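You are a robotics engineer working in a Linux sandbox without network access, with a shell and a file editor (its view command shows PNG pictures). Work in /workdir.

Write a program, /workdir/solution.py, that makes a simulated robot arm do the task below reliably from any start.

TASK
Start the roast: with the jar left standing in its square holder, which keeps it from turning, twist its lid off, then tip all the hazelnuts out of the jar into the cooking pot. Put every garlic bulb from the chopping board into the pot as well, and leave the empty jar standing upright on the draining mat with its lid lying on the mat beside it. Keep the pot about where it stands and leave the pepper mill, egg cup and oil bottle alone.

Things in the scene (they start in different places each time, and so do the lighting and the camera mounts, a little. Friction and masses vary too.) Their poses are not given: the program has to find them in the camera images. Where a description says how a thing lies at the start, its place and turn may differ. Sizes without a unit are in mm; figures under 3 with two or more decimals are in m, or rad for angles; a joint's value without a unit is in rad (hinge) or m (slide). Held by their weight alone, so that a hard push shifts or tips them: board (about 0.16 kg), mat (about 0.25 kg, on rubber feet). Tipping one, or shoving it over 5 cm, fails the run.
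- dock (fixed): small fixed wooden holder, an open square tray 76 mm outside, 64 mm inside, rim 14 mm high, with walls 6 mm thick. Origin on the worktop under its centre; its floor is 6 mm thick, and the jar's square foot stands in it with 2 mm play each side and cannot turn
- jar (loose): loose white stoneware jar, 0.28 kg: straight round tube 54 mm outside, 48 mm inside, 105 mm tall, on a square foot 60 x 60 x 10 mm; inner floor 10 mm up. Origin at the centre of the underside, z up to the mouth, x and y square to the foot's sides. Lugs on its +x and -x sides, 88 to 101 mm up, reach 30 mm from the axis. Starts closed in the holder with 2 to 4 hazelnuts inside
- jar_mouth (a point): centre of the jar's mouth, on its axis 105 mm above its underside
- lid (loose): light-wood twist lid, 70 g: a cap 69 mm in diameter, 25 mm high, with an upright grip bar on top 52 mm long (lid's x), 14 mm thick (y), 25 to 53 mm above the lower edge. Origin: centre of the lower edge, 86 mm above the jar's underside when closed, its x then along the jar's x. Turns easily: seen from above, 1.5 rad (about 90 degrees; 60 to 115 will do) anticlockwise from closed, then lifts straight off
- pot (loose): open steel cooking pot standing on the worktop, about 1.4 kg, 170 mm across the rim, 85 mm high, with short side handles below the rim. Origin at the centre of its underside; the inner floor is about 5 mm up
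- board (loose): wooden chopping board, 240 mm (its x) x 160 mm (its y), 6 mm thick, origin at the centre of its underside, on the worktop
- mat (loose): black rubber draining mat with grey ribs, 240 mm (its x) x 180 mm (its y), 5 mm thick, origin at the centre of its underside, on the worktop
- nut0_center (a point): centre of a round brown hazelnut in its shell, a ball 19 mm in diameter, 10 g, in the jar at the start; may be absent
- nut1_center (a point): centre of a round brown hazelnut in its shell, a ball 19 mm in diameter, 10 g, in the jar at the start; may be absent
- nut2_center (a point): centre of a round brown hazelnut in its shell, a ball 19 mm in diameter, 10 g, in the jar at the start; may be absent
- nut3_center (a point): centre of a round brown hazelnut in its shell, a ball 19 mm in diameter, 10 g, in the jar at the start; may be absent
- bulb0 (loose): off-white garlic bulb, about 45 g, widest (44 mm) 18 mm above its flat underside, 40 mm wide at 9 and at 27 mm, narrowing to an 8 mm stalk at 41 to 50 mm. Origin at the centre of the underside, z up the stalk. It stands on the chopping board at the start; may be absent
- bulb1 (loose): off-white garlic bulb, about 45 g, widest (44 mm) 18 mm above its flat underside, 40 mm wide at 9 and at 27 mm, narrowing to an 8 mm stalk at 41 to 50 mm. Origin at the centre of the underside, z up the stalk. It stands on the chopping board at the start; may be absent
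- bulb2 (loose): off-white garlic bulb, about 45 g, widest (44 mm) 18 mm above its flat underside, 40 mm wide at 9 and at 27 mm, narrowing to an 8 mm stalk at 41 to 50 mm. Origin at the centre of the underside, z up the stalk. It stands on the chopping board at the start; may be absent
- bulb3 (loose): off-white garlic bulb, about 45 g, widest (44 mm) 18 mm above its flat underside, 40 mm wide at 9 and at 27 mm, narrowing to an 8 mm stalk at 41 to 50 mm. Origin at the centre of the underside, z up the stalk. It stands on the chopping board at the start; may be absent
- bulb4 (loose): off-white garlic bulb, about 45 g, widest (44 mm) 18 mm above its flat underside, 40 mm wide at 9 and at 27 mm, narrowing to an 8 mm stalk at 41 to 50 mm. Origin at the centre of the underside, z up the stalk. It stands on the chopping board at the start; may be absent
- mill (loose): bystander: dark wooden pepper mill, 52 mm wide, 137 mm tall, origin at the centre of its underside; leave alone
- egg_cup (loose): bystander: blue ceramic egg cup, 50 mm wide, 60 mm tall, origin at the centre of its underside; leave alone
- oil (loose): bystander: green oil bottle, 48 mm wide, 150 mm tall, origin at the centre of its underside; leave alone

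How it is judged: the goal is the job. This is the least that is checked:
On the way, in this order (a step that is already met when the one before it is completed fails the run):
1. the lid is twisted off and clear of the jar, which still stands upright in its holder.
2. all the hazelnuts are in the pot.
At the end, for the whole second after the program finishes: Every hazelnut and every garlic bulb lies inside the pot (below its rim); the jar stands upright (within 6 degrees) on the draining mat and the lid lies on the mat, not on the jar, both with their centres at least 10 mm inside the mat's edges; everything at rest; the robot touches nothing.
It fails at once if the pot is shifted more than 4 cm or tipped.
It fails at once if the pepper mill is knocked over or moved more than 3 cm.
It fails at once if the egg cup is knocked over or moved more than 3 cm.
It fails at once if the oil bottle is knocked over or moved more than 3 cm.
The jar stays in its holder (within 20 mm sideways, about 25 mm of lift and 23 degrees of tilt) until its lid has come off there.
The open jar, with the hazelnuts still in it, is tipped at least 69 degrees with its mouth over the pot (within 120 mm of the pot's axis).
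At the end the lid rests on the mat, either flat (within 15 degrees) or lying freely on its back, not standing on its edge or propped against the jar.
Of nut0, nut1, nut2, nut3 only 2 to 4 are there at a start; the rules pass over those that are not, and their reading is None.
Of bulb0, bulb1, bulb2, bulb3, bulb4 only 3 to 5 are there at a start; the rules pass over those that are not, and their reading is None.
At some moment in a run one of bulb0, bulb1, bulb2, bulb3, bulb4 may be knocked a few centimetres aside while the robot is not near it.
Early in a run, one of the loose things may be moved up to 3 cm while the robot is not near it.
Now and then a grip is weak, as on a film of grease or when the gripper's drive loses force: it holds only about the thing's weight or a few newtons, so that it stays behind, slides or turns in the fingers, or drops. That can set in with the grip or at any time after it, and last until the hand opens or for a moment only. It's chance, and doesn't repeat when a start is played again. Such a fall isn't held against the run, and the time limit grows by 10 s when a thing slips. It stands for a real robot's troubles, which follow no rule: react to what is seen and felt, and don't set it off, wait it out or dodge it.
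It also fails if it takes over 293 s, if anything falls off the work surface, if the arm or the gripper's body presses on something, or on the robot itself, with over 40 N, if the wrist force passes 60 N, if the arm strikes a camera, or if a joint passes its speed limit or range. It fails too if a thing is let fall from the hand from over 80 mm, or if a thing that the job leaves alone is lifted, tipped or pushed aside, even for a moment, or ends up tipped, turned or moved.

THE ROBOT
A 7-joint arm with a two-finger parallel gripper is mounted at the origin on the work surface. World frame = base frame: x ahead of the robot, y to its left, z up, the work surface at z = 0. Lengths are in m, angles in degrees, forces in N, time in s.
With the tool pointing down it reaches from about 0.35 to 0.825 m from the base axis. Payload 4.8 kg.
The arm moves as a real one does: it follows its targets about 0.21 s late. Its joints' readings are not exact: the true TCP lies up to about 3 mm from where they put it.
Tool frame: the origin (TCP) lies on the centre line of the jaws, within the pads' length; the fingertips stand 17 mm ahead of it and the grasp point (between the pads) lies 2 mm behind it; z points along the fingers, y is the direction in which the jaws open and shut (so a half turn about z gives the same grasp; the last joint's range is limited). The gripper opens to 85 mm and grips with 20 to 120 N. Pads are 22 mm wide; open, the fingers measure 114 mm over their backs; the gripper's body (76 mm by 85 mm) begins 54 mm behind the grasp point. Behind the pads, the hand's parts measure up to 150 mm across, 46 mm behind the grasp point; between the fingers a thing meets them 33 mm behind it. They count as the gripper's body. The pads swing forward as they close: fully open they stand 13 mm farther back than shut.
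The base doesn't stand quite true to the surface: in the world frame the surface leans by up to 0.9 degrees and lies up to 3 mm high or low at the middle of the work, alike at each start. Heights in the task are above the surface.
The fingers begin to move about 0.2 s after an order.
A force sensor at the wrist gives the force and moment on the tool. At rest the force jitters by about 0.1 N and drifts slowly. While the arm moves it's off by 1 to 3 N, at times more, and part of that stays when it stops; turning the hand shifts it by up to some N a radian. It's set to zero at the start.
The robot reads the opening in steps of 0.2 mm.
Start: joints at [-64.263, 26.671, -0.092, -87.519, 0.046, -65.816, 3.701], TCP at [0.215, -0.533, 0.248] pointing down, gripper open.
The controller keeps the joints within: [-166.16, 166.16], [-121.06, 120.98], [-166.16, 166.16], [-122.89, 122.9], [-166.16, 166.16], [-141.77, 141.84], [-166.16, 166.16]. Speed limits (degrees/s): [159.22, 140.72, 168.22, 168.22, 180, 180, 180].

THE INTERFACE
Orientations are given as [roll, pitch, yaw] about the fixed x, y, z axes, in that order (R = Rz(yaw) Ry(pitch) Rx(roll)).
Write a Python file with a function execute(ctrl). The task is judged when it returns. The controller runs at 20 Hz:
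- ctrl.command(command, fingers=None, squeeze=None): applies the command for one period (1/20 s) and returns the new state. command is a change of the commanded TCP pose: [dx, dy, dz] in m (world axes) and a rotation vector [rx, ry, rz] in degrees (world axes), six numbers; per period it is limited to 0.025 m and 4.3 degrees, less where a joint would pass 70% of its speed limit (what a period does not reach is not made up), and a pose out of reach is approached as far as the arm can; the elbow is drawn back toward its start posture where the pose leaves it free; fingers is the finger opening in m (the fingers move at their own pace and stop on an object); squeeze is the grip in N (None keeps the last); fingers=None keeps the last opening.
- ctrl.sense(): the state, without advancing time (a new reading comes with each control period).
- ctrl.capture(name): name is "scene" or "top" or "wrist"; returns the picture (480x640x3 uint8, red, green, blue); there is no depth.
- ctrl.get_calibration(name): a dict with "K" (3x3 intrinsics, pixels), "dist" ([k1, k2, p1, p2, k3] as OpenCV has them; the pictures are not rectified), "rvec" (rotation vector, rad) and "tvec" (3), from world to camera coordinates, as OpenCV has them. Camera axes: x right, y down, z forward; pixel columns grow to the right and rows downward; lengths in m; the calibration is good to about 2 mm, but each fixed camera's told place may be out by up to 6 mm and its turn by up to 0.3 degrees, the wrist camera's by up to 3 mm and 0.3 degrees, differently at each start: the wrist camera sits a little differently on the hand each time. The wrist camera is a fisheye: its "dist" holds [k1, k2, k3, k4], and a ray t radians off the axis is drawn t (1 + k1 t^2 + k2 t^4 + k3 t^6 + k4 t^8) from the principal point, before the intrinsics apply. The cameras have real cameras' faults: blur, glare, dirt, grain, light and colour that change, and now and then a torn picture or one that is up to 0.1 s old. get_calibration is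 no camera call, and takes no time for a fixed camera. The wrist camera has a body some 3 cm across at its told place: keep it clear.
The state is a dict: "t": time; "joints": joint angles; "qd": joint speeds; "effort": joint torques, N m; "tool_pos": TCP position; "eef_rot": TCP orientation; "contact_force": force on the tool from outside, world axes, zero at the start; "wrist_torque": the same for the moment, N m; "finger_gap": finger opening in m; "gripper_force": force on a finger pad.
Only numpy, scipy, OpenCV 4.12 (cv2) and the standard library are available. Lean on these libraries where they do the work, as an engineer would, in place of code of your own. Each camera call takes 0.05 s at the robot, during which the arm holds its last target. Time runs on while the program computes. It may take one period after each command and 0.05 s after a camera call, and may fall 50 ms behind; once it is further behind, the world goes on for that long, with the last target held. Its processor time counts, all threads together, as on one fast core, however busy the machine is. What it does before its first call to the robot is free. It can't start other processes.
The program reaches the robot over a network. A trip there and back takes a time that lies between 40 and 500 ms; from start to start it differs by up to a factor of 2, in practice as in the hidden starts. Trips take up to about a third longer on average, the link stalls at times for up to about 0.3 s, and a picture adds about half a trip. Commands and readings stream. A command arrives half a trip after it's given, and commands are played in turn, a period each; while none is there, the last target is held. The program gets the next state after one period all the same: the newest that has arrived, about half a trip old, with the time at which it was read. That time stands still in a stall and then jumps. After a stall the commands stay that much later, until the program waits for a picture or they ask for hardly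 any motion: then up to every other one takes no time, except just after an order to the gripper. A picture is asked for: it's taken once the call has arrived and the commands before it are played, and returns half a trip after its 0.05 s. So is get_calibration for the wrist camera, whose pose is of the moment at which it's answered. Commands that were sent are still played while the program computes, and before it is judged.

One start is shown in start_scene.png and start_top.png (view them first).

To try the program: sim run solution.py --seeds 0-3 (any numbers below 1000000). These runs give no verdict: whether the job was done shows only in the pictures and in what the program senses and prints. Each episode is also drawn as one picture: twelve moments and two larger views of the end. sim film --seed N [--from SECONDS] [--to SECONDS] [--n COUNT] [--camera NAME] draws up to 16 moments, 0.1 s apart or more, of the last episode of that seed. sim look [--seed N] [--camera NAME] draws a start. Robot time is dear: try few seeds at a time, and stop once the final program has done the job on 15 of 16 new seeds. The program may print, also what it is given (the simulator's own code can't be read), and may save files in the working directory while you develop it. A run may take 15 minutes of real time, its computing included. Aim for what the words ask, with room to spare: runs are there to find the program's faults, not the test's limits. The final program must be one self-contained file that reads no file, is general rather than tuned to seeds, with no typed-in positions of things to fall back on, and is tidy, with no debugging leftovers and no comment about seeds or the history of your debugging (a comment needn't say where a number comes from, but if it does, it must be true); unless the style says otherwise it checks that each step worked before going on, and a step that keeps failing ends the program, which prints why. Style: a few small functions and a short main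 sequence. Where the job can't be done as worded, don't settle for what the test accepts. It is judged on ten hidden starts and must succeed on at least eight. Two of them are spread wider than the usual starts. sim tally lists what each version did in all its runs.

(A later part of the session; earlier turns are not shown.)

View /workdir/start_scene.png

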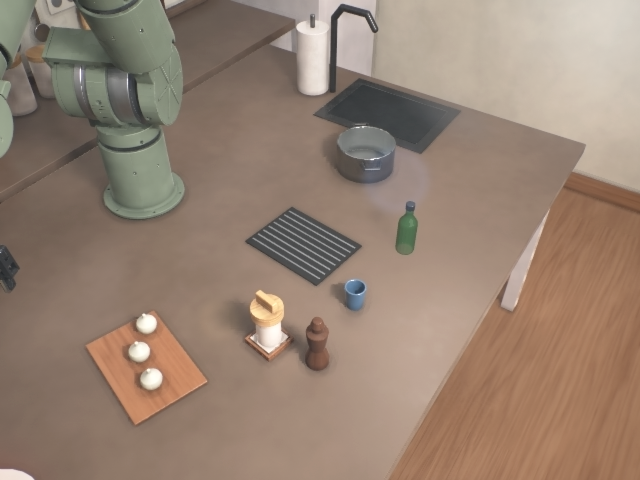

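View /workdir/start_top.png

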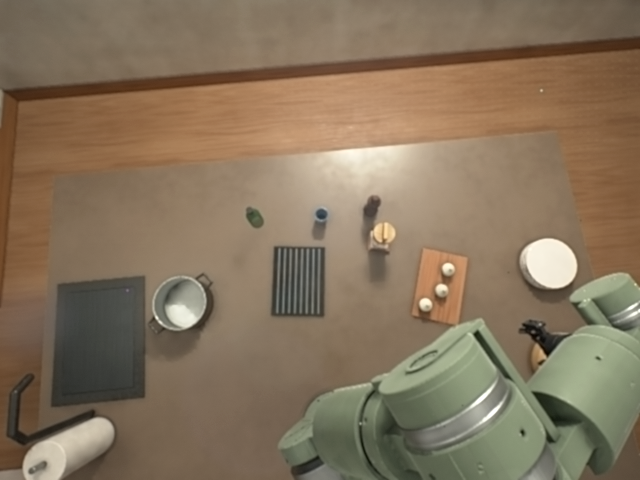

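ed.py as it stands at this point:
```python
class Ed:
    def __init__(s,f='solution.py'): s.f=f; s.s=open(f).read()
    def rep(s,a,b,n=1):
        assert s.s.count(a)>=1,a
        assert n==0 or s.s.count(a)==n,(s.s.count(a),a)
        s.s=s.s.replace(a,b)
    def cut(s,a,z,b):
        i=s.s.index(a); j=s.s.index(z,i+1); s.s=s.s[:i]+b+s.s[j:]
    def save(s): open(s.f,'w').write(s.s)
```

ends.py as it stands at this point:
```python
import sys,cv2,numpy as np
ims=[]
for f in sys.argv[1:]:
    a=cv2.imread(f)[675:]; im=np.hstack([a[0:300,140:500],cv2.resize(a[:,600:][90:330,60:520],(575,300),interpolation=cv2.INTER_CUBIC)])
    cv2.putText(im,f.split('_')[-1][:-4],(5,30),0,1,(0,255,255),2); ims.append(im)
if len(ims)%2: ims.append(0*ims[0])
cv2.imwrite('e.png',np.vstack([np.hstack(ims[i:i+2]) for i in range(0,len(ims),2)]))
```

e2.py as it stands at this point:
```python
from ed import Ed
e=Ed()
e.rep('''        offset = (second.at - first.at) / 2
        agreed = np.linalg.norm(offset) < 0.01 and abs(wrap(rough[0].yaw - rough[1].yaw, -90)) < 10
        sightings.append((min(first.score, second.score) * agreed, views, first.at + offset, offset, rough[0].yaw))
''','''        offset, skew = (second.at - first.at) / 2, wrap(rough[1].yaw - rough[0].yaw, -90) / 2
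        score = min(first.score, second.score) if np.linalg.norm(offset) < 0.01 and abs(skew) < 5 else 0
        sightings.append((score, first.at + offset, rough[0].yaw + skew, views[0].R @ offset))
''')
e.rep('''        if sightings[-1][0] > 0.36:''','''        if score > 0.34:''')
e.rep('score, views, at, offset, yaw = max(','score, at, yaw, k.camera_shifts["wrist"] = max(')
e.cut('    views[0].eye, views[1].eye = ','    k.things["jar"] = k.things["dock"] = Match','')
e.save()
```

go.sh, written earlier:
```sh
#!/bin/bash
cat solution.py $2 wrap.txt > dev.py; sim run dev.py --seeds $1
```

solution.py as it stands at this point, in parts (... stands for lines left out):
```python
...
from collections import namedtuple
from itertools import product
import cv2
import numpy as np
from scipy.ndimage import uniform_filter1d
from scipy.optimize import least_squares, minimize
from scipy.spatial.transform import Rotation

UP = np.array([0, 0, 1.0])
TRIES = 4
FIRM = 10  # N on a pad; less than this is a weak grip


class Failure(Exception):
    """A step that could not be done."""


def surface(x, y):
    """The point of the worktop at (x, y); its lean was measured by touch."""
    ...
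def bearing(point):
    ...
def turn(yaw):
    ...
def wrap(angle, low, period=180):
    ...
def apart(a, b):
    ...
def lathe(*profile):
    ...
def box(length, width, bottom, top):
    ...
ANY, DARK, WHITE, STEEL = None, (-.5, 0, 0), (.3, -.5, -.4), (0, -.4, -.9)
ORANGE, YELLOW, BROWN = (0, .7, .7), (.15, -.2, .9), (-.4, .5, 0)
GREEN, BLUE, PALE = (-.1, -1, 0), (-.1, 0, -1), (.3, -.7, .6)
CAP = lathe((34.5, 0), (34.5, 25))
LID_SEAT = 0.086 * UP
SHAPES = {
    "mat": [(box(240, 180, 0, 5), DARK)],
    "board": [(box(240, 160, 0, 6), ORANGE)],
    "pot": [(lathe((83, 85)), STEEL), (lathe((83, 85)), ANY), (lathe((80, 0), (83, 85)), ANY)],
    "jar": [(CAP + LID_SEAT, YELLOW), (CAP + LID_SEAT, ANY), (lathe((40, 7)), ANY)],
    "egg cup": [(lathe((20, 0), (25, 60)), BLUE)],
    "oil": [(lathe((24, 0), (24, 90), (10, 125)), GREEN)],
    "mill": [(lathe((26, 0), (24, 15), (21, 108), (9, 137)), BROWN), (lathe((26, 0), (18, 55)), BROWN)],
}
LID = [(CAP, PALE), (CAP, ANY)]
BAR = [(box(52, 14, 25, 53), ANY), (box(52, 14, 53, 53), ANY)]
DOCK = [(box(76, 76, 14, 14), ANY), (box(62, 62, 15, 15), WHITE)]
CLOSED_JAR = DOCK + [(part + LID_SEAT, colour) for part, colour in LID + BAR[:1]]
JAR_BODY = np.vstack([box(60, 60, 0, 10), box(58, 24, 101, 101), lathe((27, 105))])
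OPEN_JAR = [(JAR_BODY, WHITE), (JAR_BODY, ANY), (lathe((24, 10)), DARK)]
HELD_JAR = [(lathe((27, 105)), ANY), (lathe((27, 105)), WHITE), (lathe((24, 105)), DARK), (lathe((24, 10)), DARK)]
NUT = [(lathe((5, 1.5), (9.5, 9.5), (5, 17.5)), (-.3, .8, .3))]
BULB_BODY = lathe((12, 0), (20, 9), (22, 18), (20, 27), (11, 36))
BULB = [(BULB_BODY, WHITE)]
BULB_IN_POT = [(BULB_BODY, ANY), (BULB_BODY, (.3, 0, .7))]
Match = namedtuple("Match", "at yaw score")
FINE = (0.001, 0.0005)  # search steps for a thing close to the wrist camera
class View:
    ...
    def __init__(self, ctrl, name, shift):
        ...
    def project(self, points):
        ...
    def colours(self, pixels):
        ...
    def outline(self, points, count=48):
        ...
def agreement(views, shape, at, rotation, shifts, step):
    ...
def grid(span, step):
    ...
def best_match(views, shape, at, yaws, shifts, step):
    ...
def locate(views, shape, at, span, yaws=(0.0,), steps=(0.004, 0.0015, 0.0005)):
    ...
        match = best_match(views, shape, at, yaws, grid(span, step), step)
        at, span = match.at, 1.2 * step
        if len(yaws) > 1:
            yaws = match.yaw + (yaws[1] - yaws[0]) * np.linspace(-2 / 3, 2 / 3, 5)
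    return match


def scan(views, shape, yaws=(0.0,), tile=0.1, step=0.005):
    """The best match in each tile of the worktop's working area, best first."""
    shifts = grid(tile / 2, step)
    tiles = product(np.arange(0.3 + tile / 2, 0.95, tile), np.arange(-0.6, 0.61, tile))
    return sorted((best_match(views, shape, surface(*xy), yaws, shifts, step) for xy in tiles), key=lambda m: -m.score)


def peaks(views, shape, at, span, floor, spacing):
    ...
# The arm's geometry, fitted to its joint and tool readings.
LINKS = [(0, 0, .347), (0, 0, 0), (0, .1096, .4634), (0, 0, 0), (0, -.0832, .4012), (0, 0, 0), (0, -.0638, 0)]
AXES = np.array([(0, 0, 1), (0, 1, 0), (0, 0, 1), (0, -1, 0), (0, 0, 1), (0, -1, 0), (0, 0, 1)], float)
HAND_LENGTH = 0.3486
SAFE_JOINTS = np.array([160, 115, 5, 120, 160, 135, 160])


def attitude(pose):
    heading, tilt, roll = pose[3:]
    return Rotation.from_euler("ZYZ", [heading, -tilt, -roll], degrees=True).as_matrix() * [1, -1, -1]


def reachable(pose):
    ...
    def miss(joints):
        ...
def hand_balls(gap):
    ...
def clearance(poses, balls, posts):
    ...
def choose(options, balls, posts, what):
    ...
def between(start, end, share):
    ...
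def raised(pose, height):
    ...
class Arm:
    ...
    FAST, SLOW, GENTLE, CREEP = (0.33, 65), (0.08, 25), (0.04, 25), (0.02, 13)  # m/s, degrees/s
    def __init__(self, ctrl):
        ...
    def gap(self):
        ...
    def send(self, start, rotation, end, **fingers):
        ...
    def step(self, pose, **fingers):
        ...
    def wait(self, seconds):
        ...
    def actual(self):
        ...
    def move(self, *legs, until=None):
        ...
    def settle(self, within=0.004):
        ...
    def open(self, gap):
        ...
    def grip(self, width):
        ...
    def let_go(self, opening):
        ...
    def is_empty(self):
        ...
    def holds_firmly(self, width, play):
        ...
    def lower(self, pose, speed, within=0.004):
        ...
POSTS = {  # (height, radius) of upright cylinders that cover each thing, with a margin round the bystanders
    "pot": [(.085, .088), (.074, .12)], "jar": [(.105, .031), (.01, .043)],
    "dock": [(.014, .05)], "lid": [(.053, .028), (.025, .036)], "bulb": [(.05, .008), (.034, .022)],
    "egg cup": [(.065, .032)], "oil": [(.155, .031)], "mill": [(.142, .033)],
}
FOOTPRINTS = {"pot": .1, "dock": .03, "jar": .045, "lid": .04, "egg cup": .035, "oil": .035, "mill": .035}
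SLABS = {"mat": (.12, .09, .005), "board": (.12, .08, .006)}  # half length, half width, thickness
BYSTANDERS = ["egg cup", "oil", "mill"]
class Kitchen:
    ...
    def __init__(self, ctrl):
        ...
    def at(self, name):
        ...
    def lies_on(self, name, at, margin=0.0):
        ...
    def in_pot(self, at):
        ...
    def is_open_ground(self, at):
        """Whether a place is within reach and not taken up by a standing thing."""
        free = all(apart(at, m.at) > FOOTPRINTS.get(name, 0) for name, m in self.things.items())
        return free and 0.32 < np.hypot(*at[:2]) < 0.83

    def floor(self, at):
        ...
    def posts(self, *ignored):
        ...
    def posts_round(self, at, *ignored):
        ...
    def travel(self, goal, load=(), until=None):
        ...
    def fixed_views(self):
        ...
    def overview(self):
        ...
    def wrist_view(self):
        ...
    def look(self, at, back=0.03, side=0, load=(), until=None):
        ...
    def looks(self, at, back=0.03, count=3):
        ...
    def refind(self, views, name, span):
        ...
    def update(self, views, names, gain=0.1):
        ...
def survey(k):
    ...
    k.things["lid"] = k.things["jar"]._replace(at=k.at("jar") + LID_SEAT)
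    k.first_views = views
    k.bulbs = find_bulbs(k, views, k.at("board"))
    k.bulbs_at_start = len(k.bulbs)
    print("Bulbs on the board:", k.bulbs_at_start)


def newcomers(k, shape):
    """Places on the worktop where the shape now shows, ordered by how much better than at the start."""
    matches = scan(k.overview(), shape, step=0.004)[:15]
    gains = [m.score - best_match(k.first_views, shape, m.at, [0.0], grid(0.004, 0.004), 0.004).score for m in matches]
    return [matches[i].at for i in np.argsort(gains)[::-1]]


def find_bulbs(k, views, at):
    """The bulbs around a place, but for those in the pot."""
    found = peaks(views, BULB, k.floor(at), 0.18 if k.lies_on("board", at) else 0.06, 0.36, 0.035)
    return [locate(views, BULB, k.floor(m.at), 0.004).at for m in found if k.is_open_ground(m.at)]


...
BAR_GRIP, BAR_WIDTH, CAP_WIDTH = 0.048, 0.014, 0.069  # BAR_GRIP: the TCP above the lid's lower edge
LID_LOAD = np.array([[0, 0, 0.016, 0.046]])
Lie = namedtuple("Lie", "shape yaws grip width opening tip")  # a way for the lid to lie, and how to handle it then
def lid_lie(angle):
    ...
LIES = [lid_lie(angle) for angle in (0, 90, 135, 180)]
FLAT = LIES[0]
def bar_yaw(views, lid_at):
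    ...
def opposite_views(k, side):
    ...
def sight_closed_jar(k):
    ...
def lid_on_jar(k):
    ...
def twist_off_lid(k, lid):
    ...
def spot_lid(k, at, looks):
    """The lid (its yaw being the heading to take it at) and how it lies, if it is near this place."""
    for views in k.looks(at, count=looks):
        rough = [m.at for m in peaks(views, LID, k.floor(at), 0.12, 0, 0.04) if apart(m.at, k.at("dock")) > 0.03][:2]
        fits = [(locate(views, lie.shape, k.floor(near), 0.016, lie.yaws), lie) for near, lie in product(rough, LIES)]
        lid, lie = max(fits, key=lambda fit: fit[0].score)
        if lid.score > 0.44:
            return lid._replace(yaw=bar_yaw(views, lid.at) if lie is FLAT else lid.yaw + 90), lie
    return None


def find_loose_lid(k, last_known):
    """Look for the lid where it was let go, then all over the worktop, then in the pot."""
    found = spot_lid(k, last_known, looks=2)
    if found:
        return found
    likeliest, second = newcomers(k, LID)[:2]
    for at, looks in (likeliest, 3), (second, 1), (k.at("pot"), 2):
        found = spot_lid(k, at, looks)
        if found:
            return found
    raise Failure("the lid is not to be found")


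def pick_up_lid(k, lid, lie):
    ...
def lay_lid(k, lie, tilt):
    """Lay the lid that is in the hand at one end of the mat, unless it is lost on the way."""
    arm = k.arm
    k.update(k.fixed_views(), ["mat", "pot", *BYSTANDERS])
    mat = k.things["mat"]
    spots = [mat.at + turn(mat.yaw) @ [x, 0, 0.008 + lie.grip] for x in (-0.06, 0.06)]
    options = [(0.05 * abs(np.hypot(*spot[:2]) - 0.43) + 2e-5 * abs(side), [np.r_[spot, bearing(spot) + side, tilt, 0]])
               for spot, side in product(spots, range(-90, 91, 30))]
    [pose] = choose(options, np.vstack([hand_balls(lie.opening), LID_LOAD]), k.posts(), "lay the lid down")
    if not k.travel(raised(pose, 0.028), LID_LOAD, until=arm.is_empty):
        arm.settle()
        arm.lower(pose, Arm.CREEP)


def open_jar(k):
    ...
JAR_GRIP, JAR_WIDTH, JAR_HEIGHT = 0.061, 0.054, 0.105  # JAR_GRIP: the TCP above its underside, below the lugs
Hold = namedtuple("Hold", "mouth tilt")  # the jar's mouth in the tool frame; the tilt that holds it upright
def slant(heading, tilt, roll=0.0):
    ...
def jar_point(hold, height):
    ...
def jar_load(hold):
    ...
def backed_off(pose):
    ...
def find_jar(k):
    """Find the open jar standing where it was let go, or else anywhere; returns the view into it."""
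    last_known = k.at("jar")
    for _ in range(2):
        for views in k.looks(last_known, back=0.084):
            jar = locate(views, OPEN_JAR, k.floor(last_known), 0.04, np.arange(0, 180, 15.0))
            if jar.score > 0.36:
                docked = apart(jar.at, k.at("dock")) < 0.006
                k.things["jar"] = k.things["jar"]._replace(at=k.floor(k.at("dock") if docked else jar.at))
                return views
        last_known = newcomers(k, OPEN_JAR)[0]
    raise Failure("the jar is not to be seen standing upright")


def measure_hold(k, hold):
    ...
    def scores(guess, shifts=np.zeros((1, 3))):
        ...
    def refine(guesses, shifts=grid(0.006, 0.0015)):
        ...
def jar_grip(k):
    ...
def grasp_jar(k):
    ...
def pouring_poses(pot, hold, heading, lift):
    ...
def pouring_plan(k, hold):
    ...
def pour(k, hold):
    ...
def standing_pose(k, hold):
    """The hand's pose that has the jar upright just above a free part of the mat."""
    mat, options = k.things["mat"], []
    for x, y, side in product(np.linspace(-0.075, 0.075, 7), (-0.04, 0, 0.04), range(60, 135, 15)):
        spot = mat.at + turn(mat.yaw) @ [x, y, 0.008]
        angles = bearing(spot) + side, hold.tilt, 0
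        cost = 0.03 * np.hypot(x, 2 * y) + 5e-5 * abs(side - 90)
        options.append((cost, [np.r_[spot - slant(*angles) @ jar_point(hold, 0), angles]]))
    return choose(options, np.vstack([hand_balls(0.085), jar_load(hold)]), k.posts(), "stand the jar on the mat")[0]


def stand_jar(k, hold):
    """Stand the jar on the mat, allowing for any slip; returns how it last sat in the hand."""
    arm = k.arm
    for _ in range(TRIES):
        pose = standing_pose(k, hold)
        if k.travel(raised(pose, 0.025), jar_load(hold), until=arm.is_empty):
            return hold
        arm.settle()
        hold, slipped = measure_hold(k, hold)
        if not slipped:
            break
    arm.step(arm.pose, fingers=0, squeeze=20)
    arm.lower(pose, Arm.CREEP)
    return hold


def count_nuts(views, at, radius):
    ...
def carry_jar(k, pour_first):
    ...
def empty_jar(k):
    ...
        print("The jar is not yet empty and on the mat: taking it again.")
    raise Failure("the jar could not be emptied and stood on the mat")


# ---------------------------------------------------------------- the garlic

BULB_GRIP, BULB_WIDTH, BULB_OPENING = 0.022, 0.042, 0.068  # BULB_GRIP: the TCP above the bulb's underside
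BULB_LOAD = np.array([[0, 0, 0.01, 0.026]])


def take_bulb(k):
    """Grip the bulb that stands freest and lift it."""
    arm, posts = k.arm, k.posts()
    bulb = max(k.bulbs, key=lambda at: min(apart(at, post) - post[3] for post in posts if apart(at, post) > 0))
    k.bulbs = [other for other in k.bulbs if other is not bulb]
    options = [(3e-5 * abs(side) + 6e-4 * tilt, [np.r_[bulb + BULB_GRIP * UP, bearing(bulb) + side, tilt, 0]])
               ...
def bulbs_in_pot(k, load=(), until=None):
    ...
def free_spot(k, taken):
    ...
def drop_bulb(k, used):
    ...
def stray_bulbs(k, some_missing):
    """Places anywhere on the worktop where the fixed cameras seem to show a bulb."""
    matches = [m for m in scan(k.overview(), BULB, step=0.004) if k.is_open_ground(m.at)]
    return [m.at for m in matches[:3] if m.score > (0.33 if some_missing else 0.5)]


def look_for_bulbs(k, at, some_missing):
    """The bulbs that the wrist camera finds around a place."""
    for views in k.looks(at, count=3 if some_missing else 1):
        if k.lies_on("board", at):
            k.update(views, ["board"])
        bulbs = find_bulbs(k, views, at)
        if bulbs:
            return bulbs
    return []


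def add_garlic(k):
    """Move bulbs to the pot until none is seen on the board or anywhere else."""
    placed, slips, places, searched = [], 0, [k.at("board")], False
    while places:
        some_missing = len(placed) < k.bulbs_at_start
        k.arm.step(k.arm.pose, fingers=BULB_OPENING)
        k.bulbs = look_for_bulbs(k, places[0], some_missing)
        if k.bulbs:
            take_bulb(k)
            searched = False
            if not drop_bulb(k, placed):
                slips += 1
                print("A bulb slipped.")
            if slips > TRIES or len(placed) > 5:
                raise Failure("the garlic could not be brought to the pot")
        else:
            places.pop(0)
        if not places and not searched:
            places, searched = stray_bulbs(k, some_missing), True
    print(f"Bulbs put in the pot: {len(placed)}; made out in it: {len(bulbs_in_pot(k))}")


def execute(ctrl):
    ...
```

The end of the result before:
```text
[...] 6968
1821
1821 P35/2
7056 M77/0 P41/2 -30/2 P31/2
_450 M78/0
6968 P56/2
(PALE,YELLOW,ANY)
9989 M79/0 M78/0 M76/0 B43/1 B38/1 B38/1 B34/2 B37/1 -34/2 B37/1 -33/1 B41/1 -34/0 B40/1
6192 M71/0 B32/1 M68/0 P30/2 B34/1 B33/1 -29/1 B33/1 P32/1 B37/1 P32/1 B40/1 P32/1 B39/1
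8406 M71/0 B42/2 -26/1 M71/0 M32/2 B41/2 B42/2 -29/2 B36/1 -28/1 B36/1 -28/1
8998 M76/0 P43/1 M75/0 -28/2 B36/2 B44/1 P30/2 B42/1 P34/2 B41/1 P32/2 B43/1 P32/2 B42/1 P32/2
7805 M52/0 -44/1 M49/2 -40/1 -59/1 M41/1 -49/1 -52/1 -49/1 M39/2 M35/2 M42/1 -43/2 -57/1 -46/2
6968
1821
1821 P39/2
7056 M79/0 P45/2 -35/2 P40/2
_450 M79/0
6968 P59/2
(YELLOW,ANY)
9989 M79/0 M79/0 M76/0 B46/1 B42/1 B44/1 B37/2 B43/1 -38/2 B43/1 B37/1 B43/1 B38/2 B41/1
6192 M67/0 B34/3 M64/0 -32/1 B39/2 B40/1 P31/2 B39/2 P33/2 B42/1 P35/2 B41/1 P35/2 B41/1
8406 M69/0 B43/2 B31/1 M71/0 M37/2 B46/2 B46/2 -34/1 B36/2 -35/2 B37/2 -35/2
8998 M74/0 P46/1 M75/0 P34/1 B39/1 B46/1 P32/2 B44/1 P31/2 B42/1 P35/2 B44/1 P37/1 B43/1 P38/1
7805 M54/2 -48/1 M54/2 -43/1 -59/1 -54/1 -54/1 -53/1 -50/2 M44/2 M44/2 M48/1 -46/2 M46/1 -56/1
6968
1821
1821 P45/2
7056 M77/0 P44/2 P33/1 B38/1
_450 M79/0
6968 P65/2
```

```bash
cd /workdir && cat > e3.py <<'E'
from ed import Ed
e=Ed()
e.rep('''    for views in k.looks(at, count=looks):
        rough = [m.at for m in peaks(views, LID, k.floor(at), 0.12, 0, 0.04) if apart(m.at, k.at("dock")) > 0.03][:2]
''','''    for views in k.looks(at, count=looks):
        rough = [m.at for m in peaks(views, LID, k.floor(at), 0.12, 0, 0.04)
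                 if all(apart(m.at, other) > 0.03 for other in [k.at("dock"), *k.bulbs])][:2]
''')
e.rep('''FIRM = 10  # N on a pad; less than this is a weak grip
''','''FIRM = 10  # N on a pad; less than this is a weak grip
SET_DOWN = 0.011  # the height at which things are let go over the 5 mm mat; the arm is too stiff to press them on it
''')
e.rep('[x, 0, 0.008 + lie.grip]','[x, 0, SET_DOWN + lie.grip]')
e.rep('[x, y, 0.008]','[x, y, SET_DOWN]')
e.rep('''    arm.step(arm.pose, fingers=0, squeeze=20)
    arm.lower(pose, Arm.CREEP)''','''    arm.lower(pose, Arm.CREEP)''')
e.save()
E
python3 e3.py; awk 'length>120' solution.py; md5sum solution.py; sim run solution.py --seeds 600-603 && sim run solution.py --seeds 604-607
```

```text
af2d470323e7b99bfcfc53af94c5a242  solution.py
seed 600: ran (166.01 s, 5.69 s of it while the program computed)
  peaks (forces smoothed over 0.04 s; joint_speed as a share of its limit): {'wrist_N': 26.06, 'joint_speed': 0.42}
  printed:
    Bulbs on the board: 3
    The lid lies on the mat.
    The empty jar stands on the mat. Hazelnuts made out in the pot: 3
    Bulbs put in the pot: 3; made out in it: 3
seed 601: ran (203.91 s, 6.6 s of it while the program computed)
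  peaks (forces smoothed over 0.04 s; joint_speed as a share of its limit): {'wrist_N': 23.74, 'joint_speed': 0.45}
  printed:
    Bulbs on the board: 3
    The lid lies on the mat.
    The jar is not yet empty and on the mat: taking it again.
    The jar is not yet empty and on the mat: taking it again.
    The empty jar stands on the mat. Hazelnuts made out in the pot: 4
    Bulbs put in the pot: 3; made out in it: 3
seed 602: ran (210.67 s, 6.73 s of it while the program computed)
  peaks (forces smoothed over 0.04 s; joint_speed as a share of its limit): {'wrist_N': 27.56, 'joint_speed': 0.38}
  printed:
    Bulbs on the board: 5
    The lid lies on the mat.
    The empty jar stands on the mat. Hazelnuts made out in the pot: 2
    Bulbs put in the pot: 5; made out in it: 5
seed 603: ran (157.16 s, 6.84 s of it while the program computed)
  peaks (forces smoothed over 0.04 s; joint_speed as a share of its limit): {'wrist_N': 18.91, 'joint_speed': 0.49}
  printed:
    Bulbs on the board: 3
    The lid lies on the mat.
    The empty jar stands on the mat. Hazelnuts made out in the pot: 3
    Bulbs put in the pot: 3; made out in it: 3
seed 600 drawn, picture: /workdir/pics/film_92_600.png
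seed 601 drawn, picture: /workdir/pics/film_92_601.png
seed 602 drawn, picture: /workdir/pics/film_92_602.png
seed 603 drawn, picture: /workdir/pics/film_92_603.png
4 run
seed 604: ran (197.69 s, 5.97 s of it while the program computed)
  peaks (forces smoothed over 0.04 s; joint_speed as a share of its limit): {'wrist_N': 23.7, 'joint_speed': 0.45}
  printed:
    Bulbs on the board: 4
    The lid lies on the mat.
    The empty jar stands on the mat. Hazelnuts made out in the pot: 3
    Bulbs put in the pot: 3; made out in it: 3
seed 605: ran (157.35 s, 5.69 s of it while the program computed)
  peaks (forces smoothed over 0.04 s; joint_speed as a share of its limit): {'wrist_N': 14.04, 'joint_speed': 0.42}
  printed:
    Bulbs on the board: 3
    The lid lies on the mat.
    The empty jar stands on the mat. Hazelnuts made out in the pot: 4
    Bulbs put in the pot: 3; made out in it: 3
seed 606: ran (186.1 s, 5.22 s of it while the program computed)
  peaks (forces smoothed over 0.04 s; joint_speed as a share of its limit): {'wrist_N': 26.19, 'joint_speed': 0.59}
  printed:
    Bulbs on the board: 4
    The lid lies on the mat.
    The empty jar stands on the mat. Hazelnuts made out in the pot: 2
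    Bulbs put in the pot: 4; made out in it: 4
seed 607: ran (170.9 s, 6.49 s of it while the program computed)
  peaks (forces smoothed over 0.04 s; joint_speed as a share of its limit): {'wrist_N': 28.85, 'joint_speed': 0.44}
  printed:
    Bulbs on the board: 3
    The lid lies on the mat.
    The empty jar stands on the mat. Hazelnuts made out in the pot: 2
    Bulbs put in the pot: 3; made out in it: 3
seed 604 drawn, picture: /workdir/pics/film_96_604.png
seed 605 drawn, picture: /workdir/pics/film_96_605.png
seed 606 drawn, picture: /workdir/pics/film_96_606.png
seed 607 drawn, picture: /workdir/pics/film_96_607.png
4 run
```

```bash
cd /workdir && python3 ends.py pics/film_9[26]_60?.png
```

View /workdir/e.png

View /workdir/pics/film_96_604.png

View /workdir/pics/film_92_601.png

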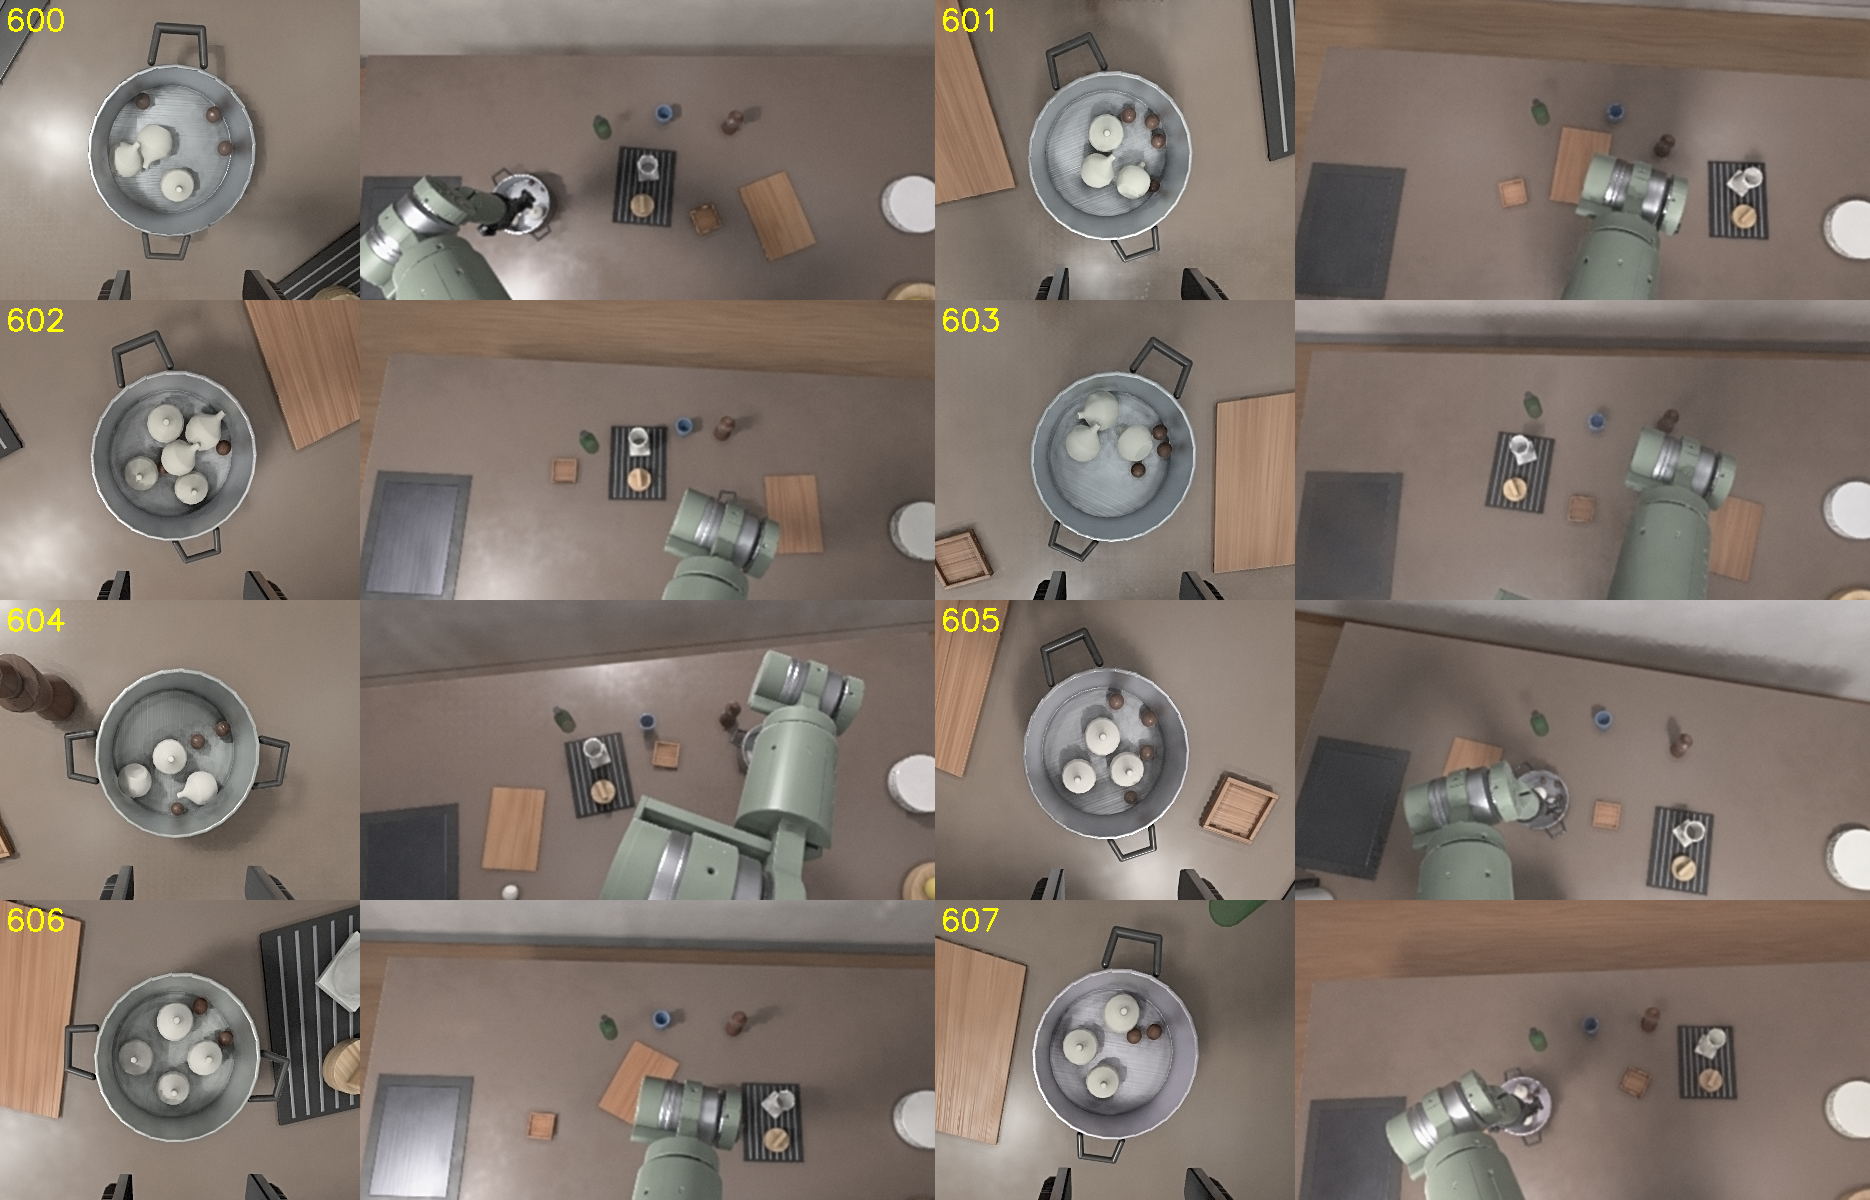

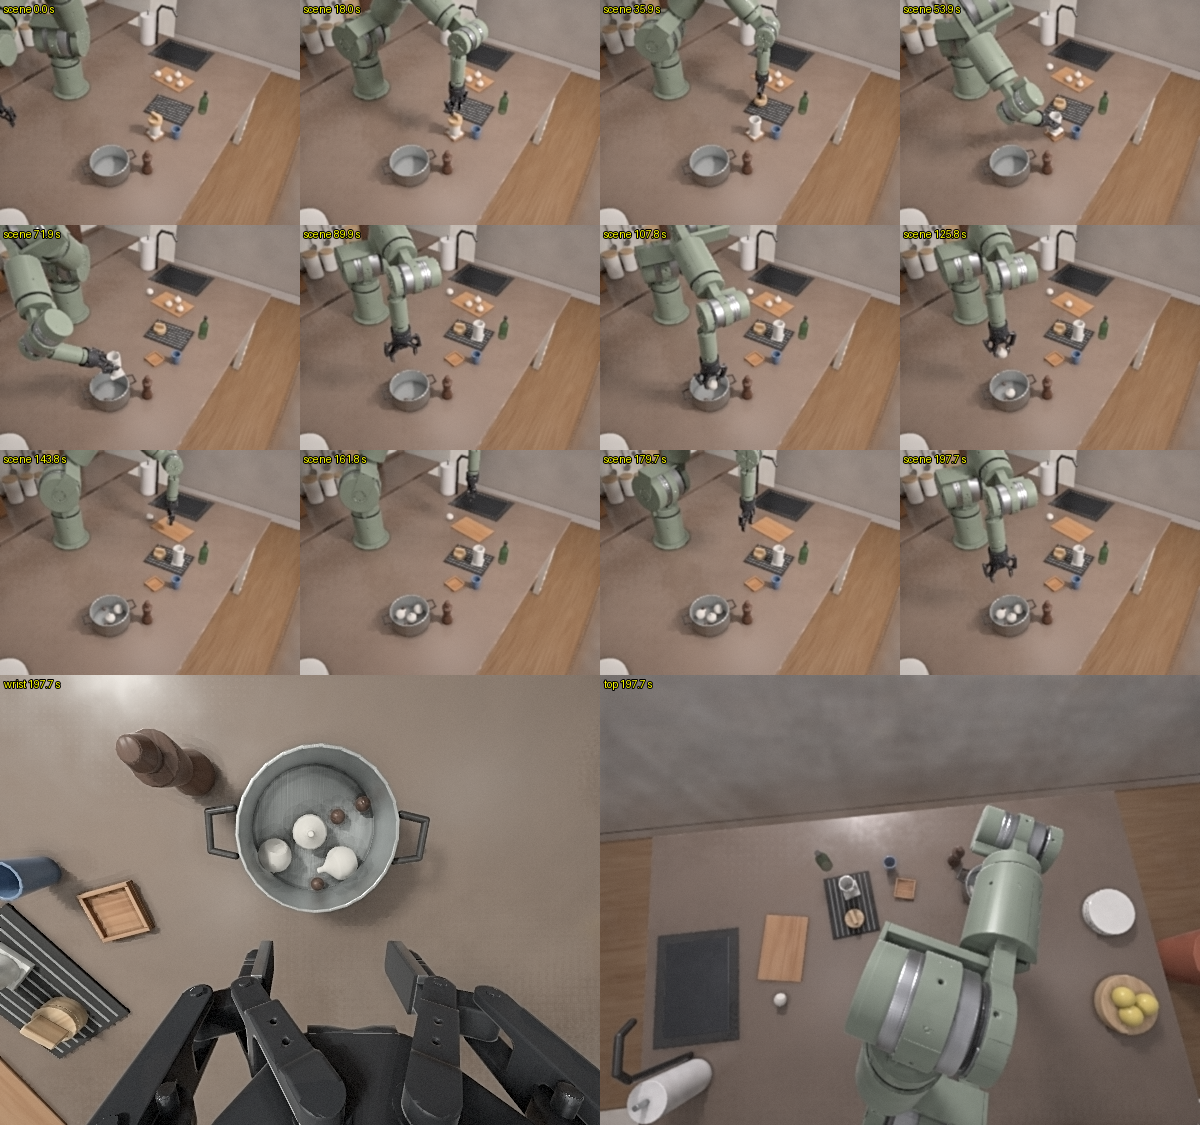

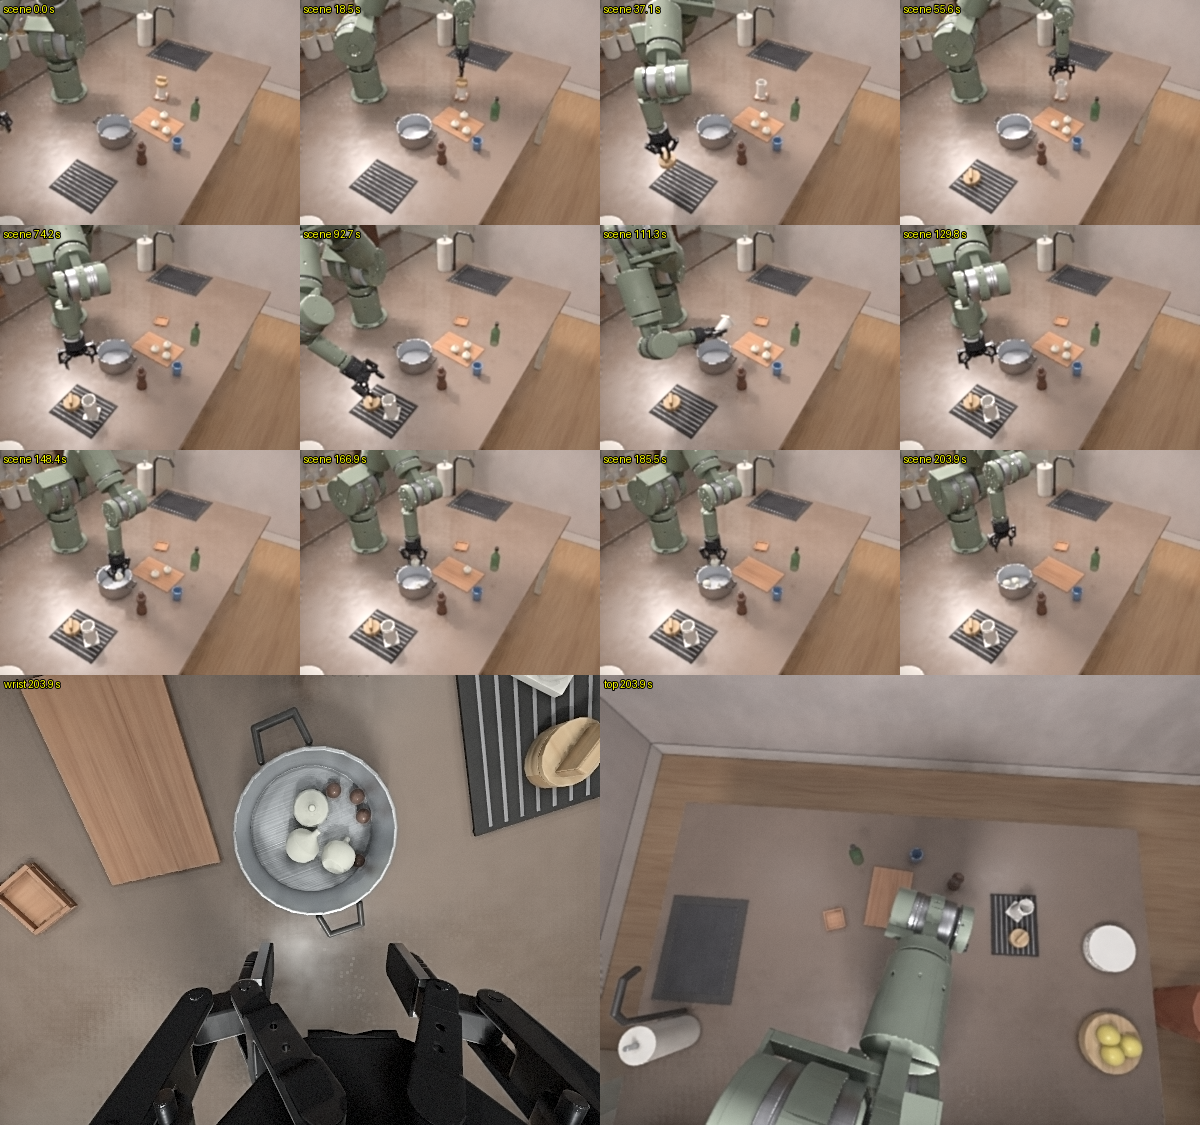

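```bash
cd /workdir && cat > e4.py <<'E'
from ed import Ed
e=Ed()
e.rep('def scan(views, shape, yaws=(0.0,), tile=0.1, step=0.005):\n    """The best match in each tile of the worktop\'s working area, best first."""',
      'def scan(views, shape, yaws=(0.0,), tile=0.1, step=0.005, near=0.3):\n    """The best match in each tile of the worktop from x = `near` outward, best first."""')
e.rep('np.arange(0.3 + tile / 2, 0.95, tile)','np.arange(near + tile / 2, 0.95, tile)')
e.cut('def newcomers','def find_bulbs','''def newcomers(k, shape):
    """Matches for the shape anywhere within reach, ordered by how much better they are than at the start."""
    matches = [m for m in scan(k.overview(), shape, step=0.004, near=0) if within_reach(m.at)][:25]
    formerly = lambda m: best_match(k.first_views, shape, m.at, [0.0], grid(0.004, 0.004), 0.004).score
    return sorted(matches, key=lambda m: formerly(m) - m.score)


''')
e.rep('''        free = all(apart(at, m.at) > FOOTPRINTS.get(name, 0) for name, m in self.things.items())
        return free and 0.32 < np.hypot(*at[:2]) < 0.83''','''        return within_reach(at) and all(apart(at, m.at) > FOOTPRINTS.get(name, 0) for name, m in self.things.items())''')
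e.rep('''def attitude(pose):''','''def within_reach(at):
    return 0.32 < np.hypot(*at[:2]) < 0.83


def attitude(pose):''')
e.rep('''(likeliest, 3), (second, 1)''','''(likeliest.at, 3), (second.at, 1)''')
e.rep('newcomers(k, OPEN_JAR)[0]','newcomers(k, OPEN_JAR)[0].at')
e.rep('''    matches = [m for m in scan(k.overview(), BULB, step=0.004) if k.is_open_ground(m.at)]
    return [m.at for m in matches[:3] if m.score > (0.33 if some_missing else 0.5)]''','''    least = 0.25 if some_missing else 0.5
    return [m.at for m in newcomers(k, BULB) if k.is_open_ground(m.at) and m.score > least][:3]''')
e.rep('count=3 if some_missing else 1','count=2 if some_missing else 1')
e.rep('''        else:
            places.pop(0)
        if not places and not searched:
            places, searched = stray_bulbs(k, some_missing), True
    print(f"Bulbs put in the pot: {len(placed)}; made out in it: {len(bulbs_in_pot(k))}")
''','''        elif k.arm.state["t"] > SEARCH_UNTIL:
            break
        else:
            places.pop(0)
        if not places and not searched:
            places, searched = stray_bulbs(k, some_missing), True
    seen = len(bulbs_in_pot(k))
    print(f"Bulbs put in the pot: {len(placed)}; made out in it: {seen}")
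    if max(len(placed), seen) < k.bulbs_at_start:
        raise Failure("a bulb is not to be found")
''')
e.rep('''BULB_LOAD = np.array([[0, 0, 0.01, 0.026]])
''','''BULB_LOAD = np.array([[0, 0, 0.01, 0.026]])
SEARCH_UNTIL = 268  # s; after this there is no time left to look for another bulb and fetch it
''')
e.save()
E
python3 e4.py; awk 'length>120' solution.py
cat > h2.txt <<'E'

_g=jar_grip
def jar_grip(k):
    p=_g(k); print('grip',k.arm.state['t'],p); return p
_m=measure_hold
def measure_hold(k,h):
    r=_m(k,h); print('  hold %.1f'%k.arm.state['t'],r[0].mouth*1e3,r[0].tilt,r[1],r[0] is h,k.arm.gap,k.arm.state['gripper_force']); return r
_n=newcomers
def newcomers(k,s):
    r=_n(k,s); print([(m.at[:2].round(2),round(float(m.score),2)) for m in r if k.is_open_ground(m.at)][:5]); return r
E
./go.sh 601,604 h2.txt
```

```text
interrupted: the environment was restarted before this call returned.
```

Call bash:
```json
{"restart": true}
```

```bash
cd /workdir; md5sum solution.py sol_v73.py; grep -c SEARCH_UNTIL solution.py; grep -c SET_DOWN solution.py; ls -l e1.py e2.py e3.py e4.py h2.txt; ls -t pics | head -4; pgrep -af 'sim run'; timeout 30 sim tally | tail -25
```

```text
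a51d0124398cbc36217ea0a4b7d60d36  solution.py
818599692ecce64b24d056e29b99c1e5  sol_v73.py
2
3
-rw-r--r-- 1 agent agent 8193 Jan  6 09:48 e1.py
-rw-r--r-- 1 agent agent  880 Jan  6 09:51 e2.py
-rw-r--r-- 1 agent agent  912 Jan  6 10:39 e3.py
-rw-r--r-- 1 agent agent 2740 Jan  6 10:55 e4.py
-rw-r--r-- 1 agent agent  419 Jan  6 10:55 h2.txt
film_96_607.png
film_96_606.png
film_96_605.png
film_96_604.png
versions 1-24: 44 runs
version 25, solution.py: 7 runs, on seeds 200-206; peak wrist force 26 N, highest fall 121 mm, largest shift of a thing to be left alone 1 mm
version 26, dev.py: 1 runs, on seeds 203; peak wrist force 6 N, highest fall 98 mm, largest shift of a thing to be left alone 0 mm
version 27, solution.py: 8 runs, on seeds 300-307; peak wrist force 29 N, highest fall 135 mm, largest shift of a thing to be left alone 1 mm
version 28, dev.py: 3 runs, on seeds 301-302,304; peak wrist force 28 N, highest fall 114 mm, largest shift of a thing to be left alone 1 mm
version 29, solution.py: 8 runs, on seeds 400-407; peak wrist force 32 N, highest fall 141 mm, largest shift of a thing to be left alone 1 mm
version 30, dev.py: 2 runs, on seeds 400,404; peak wrist force 45 N, highest fall 110 mm, largest shift of a thing to be left alone 0 mm
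version 31, dev.py: 3 runs, on seeds 400,404,506; peak wrist force 36 N, highest fall 152 mm, largest shift of a thing to be left alone 1 mm
version 32, dev.py: 2 runs, on seeds 400-401; peak wrist force 28 N, highest fall 3 mm, largest shift of a thing to be left alone 0 mm
version 33, dev.py: 2 runs, on seeds 400,402; peak wrist force 14 N, highest fall 10 mm, largest shift of a thing to be left alone 0 mm
version 34, solution.py: 8 runs, on seeds 500-507; peak wrist force 41 N, highest fall 134 mm, largest shift of a thing to be left alone 1 mm
version 35, solution.py: 8 runs, on seeds 600-607; peak wrist force 29 N, highest fall 150 mm, largest shift of a thing to be left alone 1 mm
version 36, dev.py: 2 runs, on seeds 601,604; peak wrist force 0 N, highest fall 0 mm, largest shift of a thing to be left alone 0 mm
The program as it stands hasn't run.
```

```bash
cd /workdir && cp solution.py candidate.py && cp sol_v73.py solution.py && python3 e1.py && python3 e2.py && cp solution.py sol_v34.py && md5sum solution.py candidate.py && timeout 560 sim run candidate.py --seeds 604,506,700,701
```

```text
38005e21c38be4c418d2028e09fb28d5  solution.py
a51d0124398cbc36217ea0a4b7d60d36  candidate.py
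seed 604: ran (224.25 s, 7.18 s of it while the program computed)
  peaks (forces smoothed over 0.04 s; joint_speed as a share of its limit): {'wrist_N': 23.56, 'joint_speed': 0.44}
  printed:
    Bulbs on the board: 4
    The lid lies on the mat.
    The empty jar stands on the mat. Hazelnuts made out in the pot: 3
    Bulbs put in the pot: 4; made out in it: 4
seed 506: ran (209.34 s, 6.12 s of it while the program computed)
  peaks (forces smoothed over 0.04 s; joint_speed as a share of its limit): {'wrist_N': 23.69, 'joint_speed': 0.5}
  printed:
    Bulbs on the board: 4
    The lid lies on the mat.
    The empty jar stands on the mat. Hazelnuts made out in the pot: 4
    Bulbs put in the pot: 4; made out in it: 3
seed 700: ran (204.92 s, 7.46 s of it while the program computed)
  peaks (forces smoothed over 0.04 s; joint_speed as a share of its limit): {'wrist_N': 18.17, 'joint_speed': 0.4}
  printed:
    Bulbs on the board: 4
    The lid lies on the mat.
    The empty jar stands on the mat. Hazelnuts made out in the pot: 0
    Bulbs put in the pot: 4; made out in it: 2
seed 701: ran (196.81 s, 5.78 s of it while the program computed)
  peaks (forces smoothed over 0.04 s; joint_speed as a share of its limit): {'wrist_N': 27.49, 'joint_speed': 0.39}
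  printed:
    Bulbs on the board: 5
    The lid lies on the mat.
    The empty jar stands on the mat. Hazelnuts made out in the pot: 2
    Bulbs put in the pot: 5; made out in it: 6
seed 506 drawn, picture: /workdir/pics/film_102_506.png
seed 604 drawn, picture: /workdir/pics/film_102_604.png
seed 700 drawn, picture: /workdir/pics/film_102_700.png
seed 701 drawn, picture: /workdir/pics/film_102_701.png
4 run
```

```bash
cd /workdir && python3 ends.py pics/film_102_*.png; timeout 20 sim tally | tail -3; awk 'length>120' candidate.py; grep -niE 'seed|debug|pickle|open\(["'"'"']' candidate.py
```

View /workdir/e.png

```text
version 35, solution.py: 8 runs, on seeds 600-607; peak wrist force 29 N, highest fall 150 mm, largest shift of a thing to be left alone 1 mm
version 36, dev.py: 2 runs, on seeds 601,604; peak wrist force 0 N, highest fall 0 mm, largest shift of a thing to be left alone 0 mm
version 37, candidate.py: 4 runs, on seeds 506,604,700-701; peak wrist force 28 N, highest fall 166 mm, largest shift of a thing to be left alone 1 mm
```

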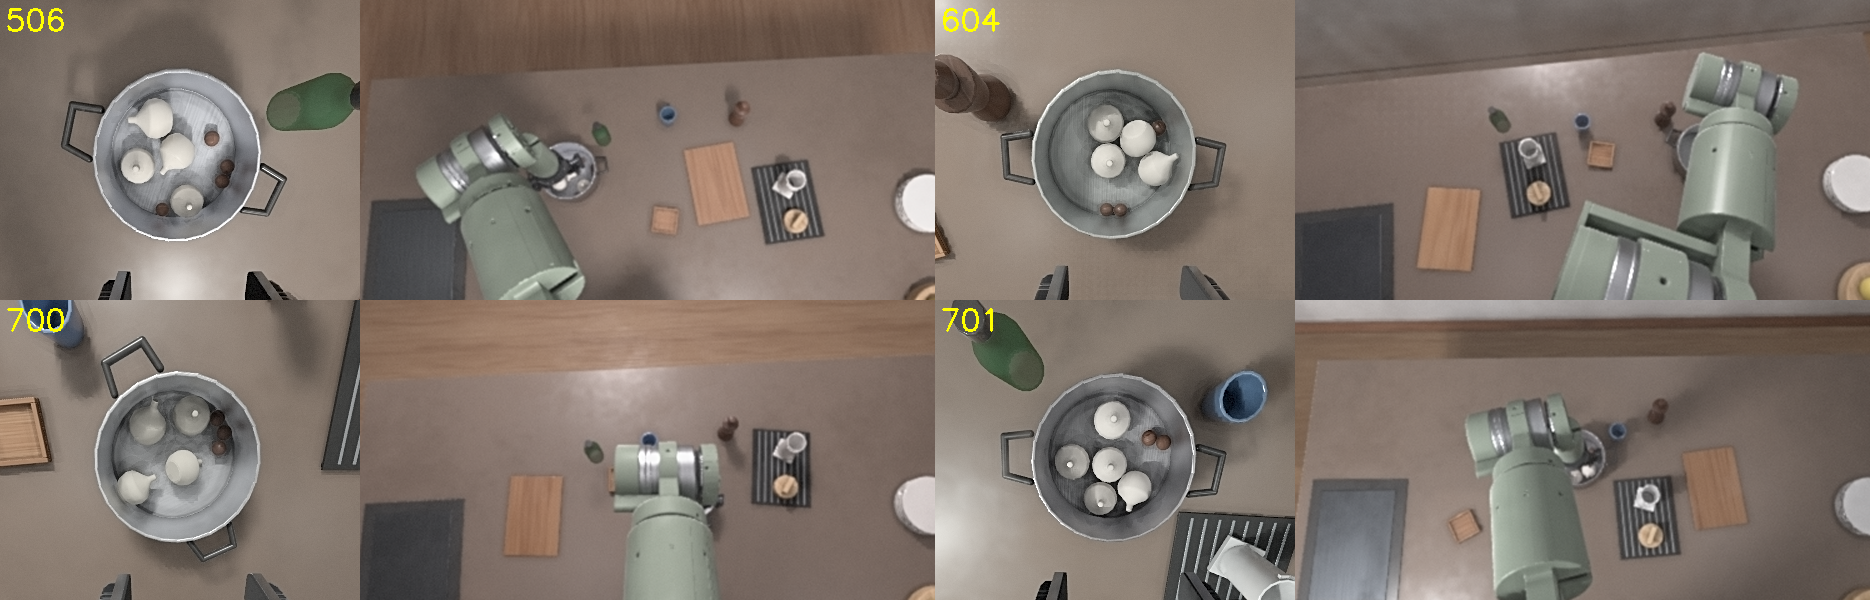

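```bash
cd /workdir && cp candidate.py solution.py && python3 -c "import solution; print(callable(solution.execute))" && md5sum solution.py && timeout 20 sim tally | tail -2
```

```text
True
a51d0124398cbc36217ea0a4b7d60d36  solution.py
version 36, dev.py: 2 runs, on seeds 601,604; peak wrist force 0 N, highest fall 0 mm, largest shift of a thing to be left alone 0 mm
version 37, candidate.py as it stands: 4 runs, on seeds 506,604,700-701; peak wrist force 28 N, highest fall 166 mm, largest shift of a thing to be left alone 1 mm
```

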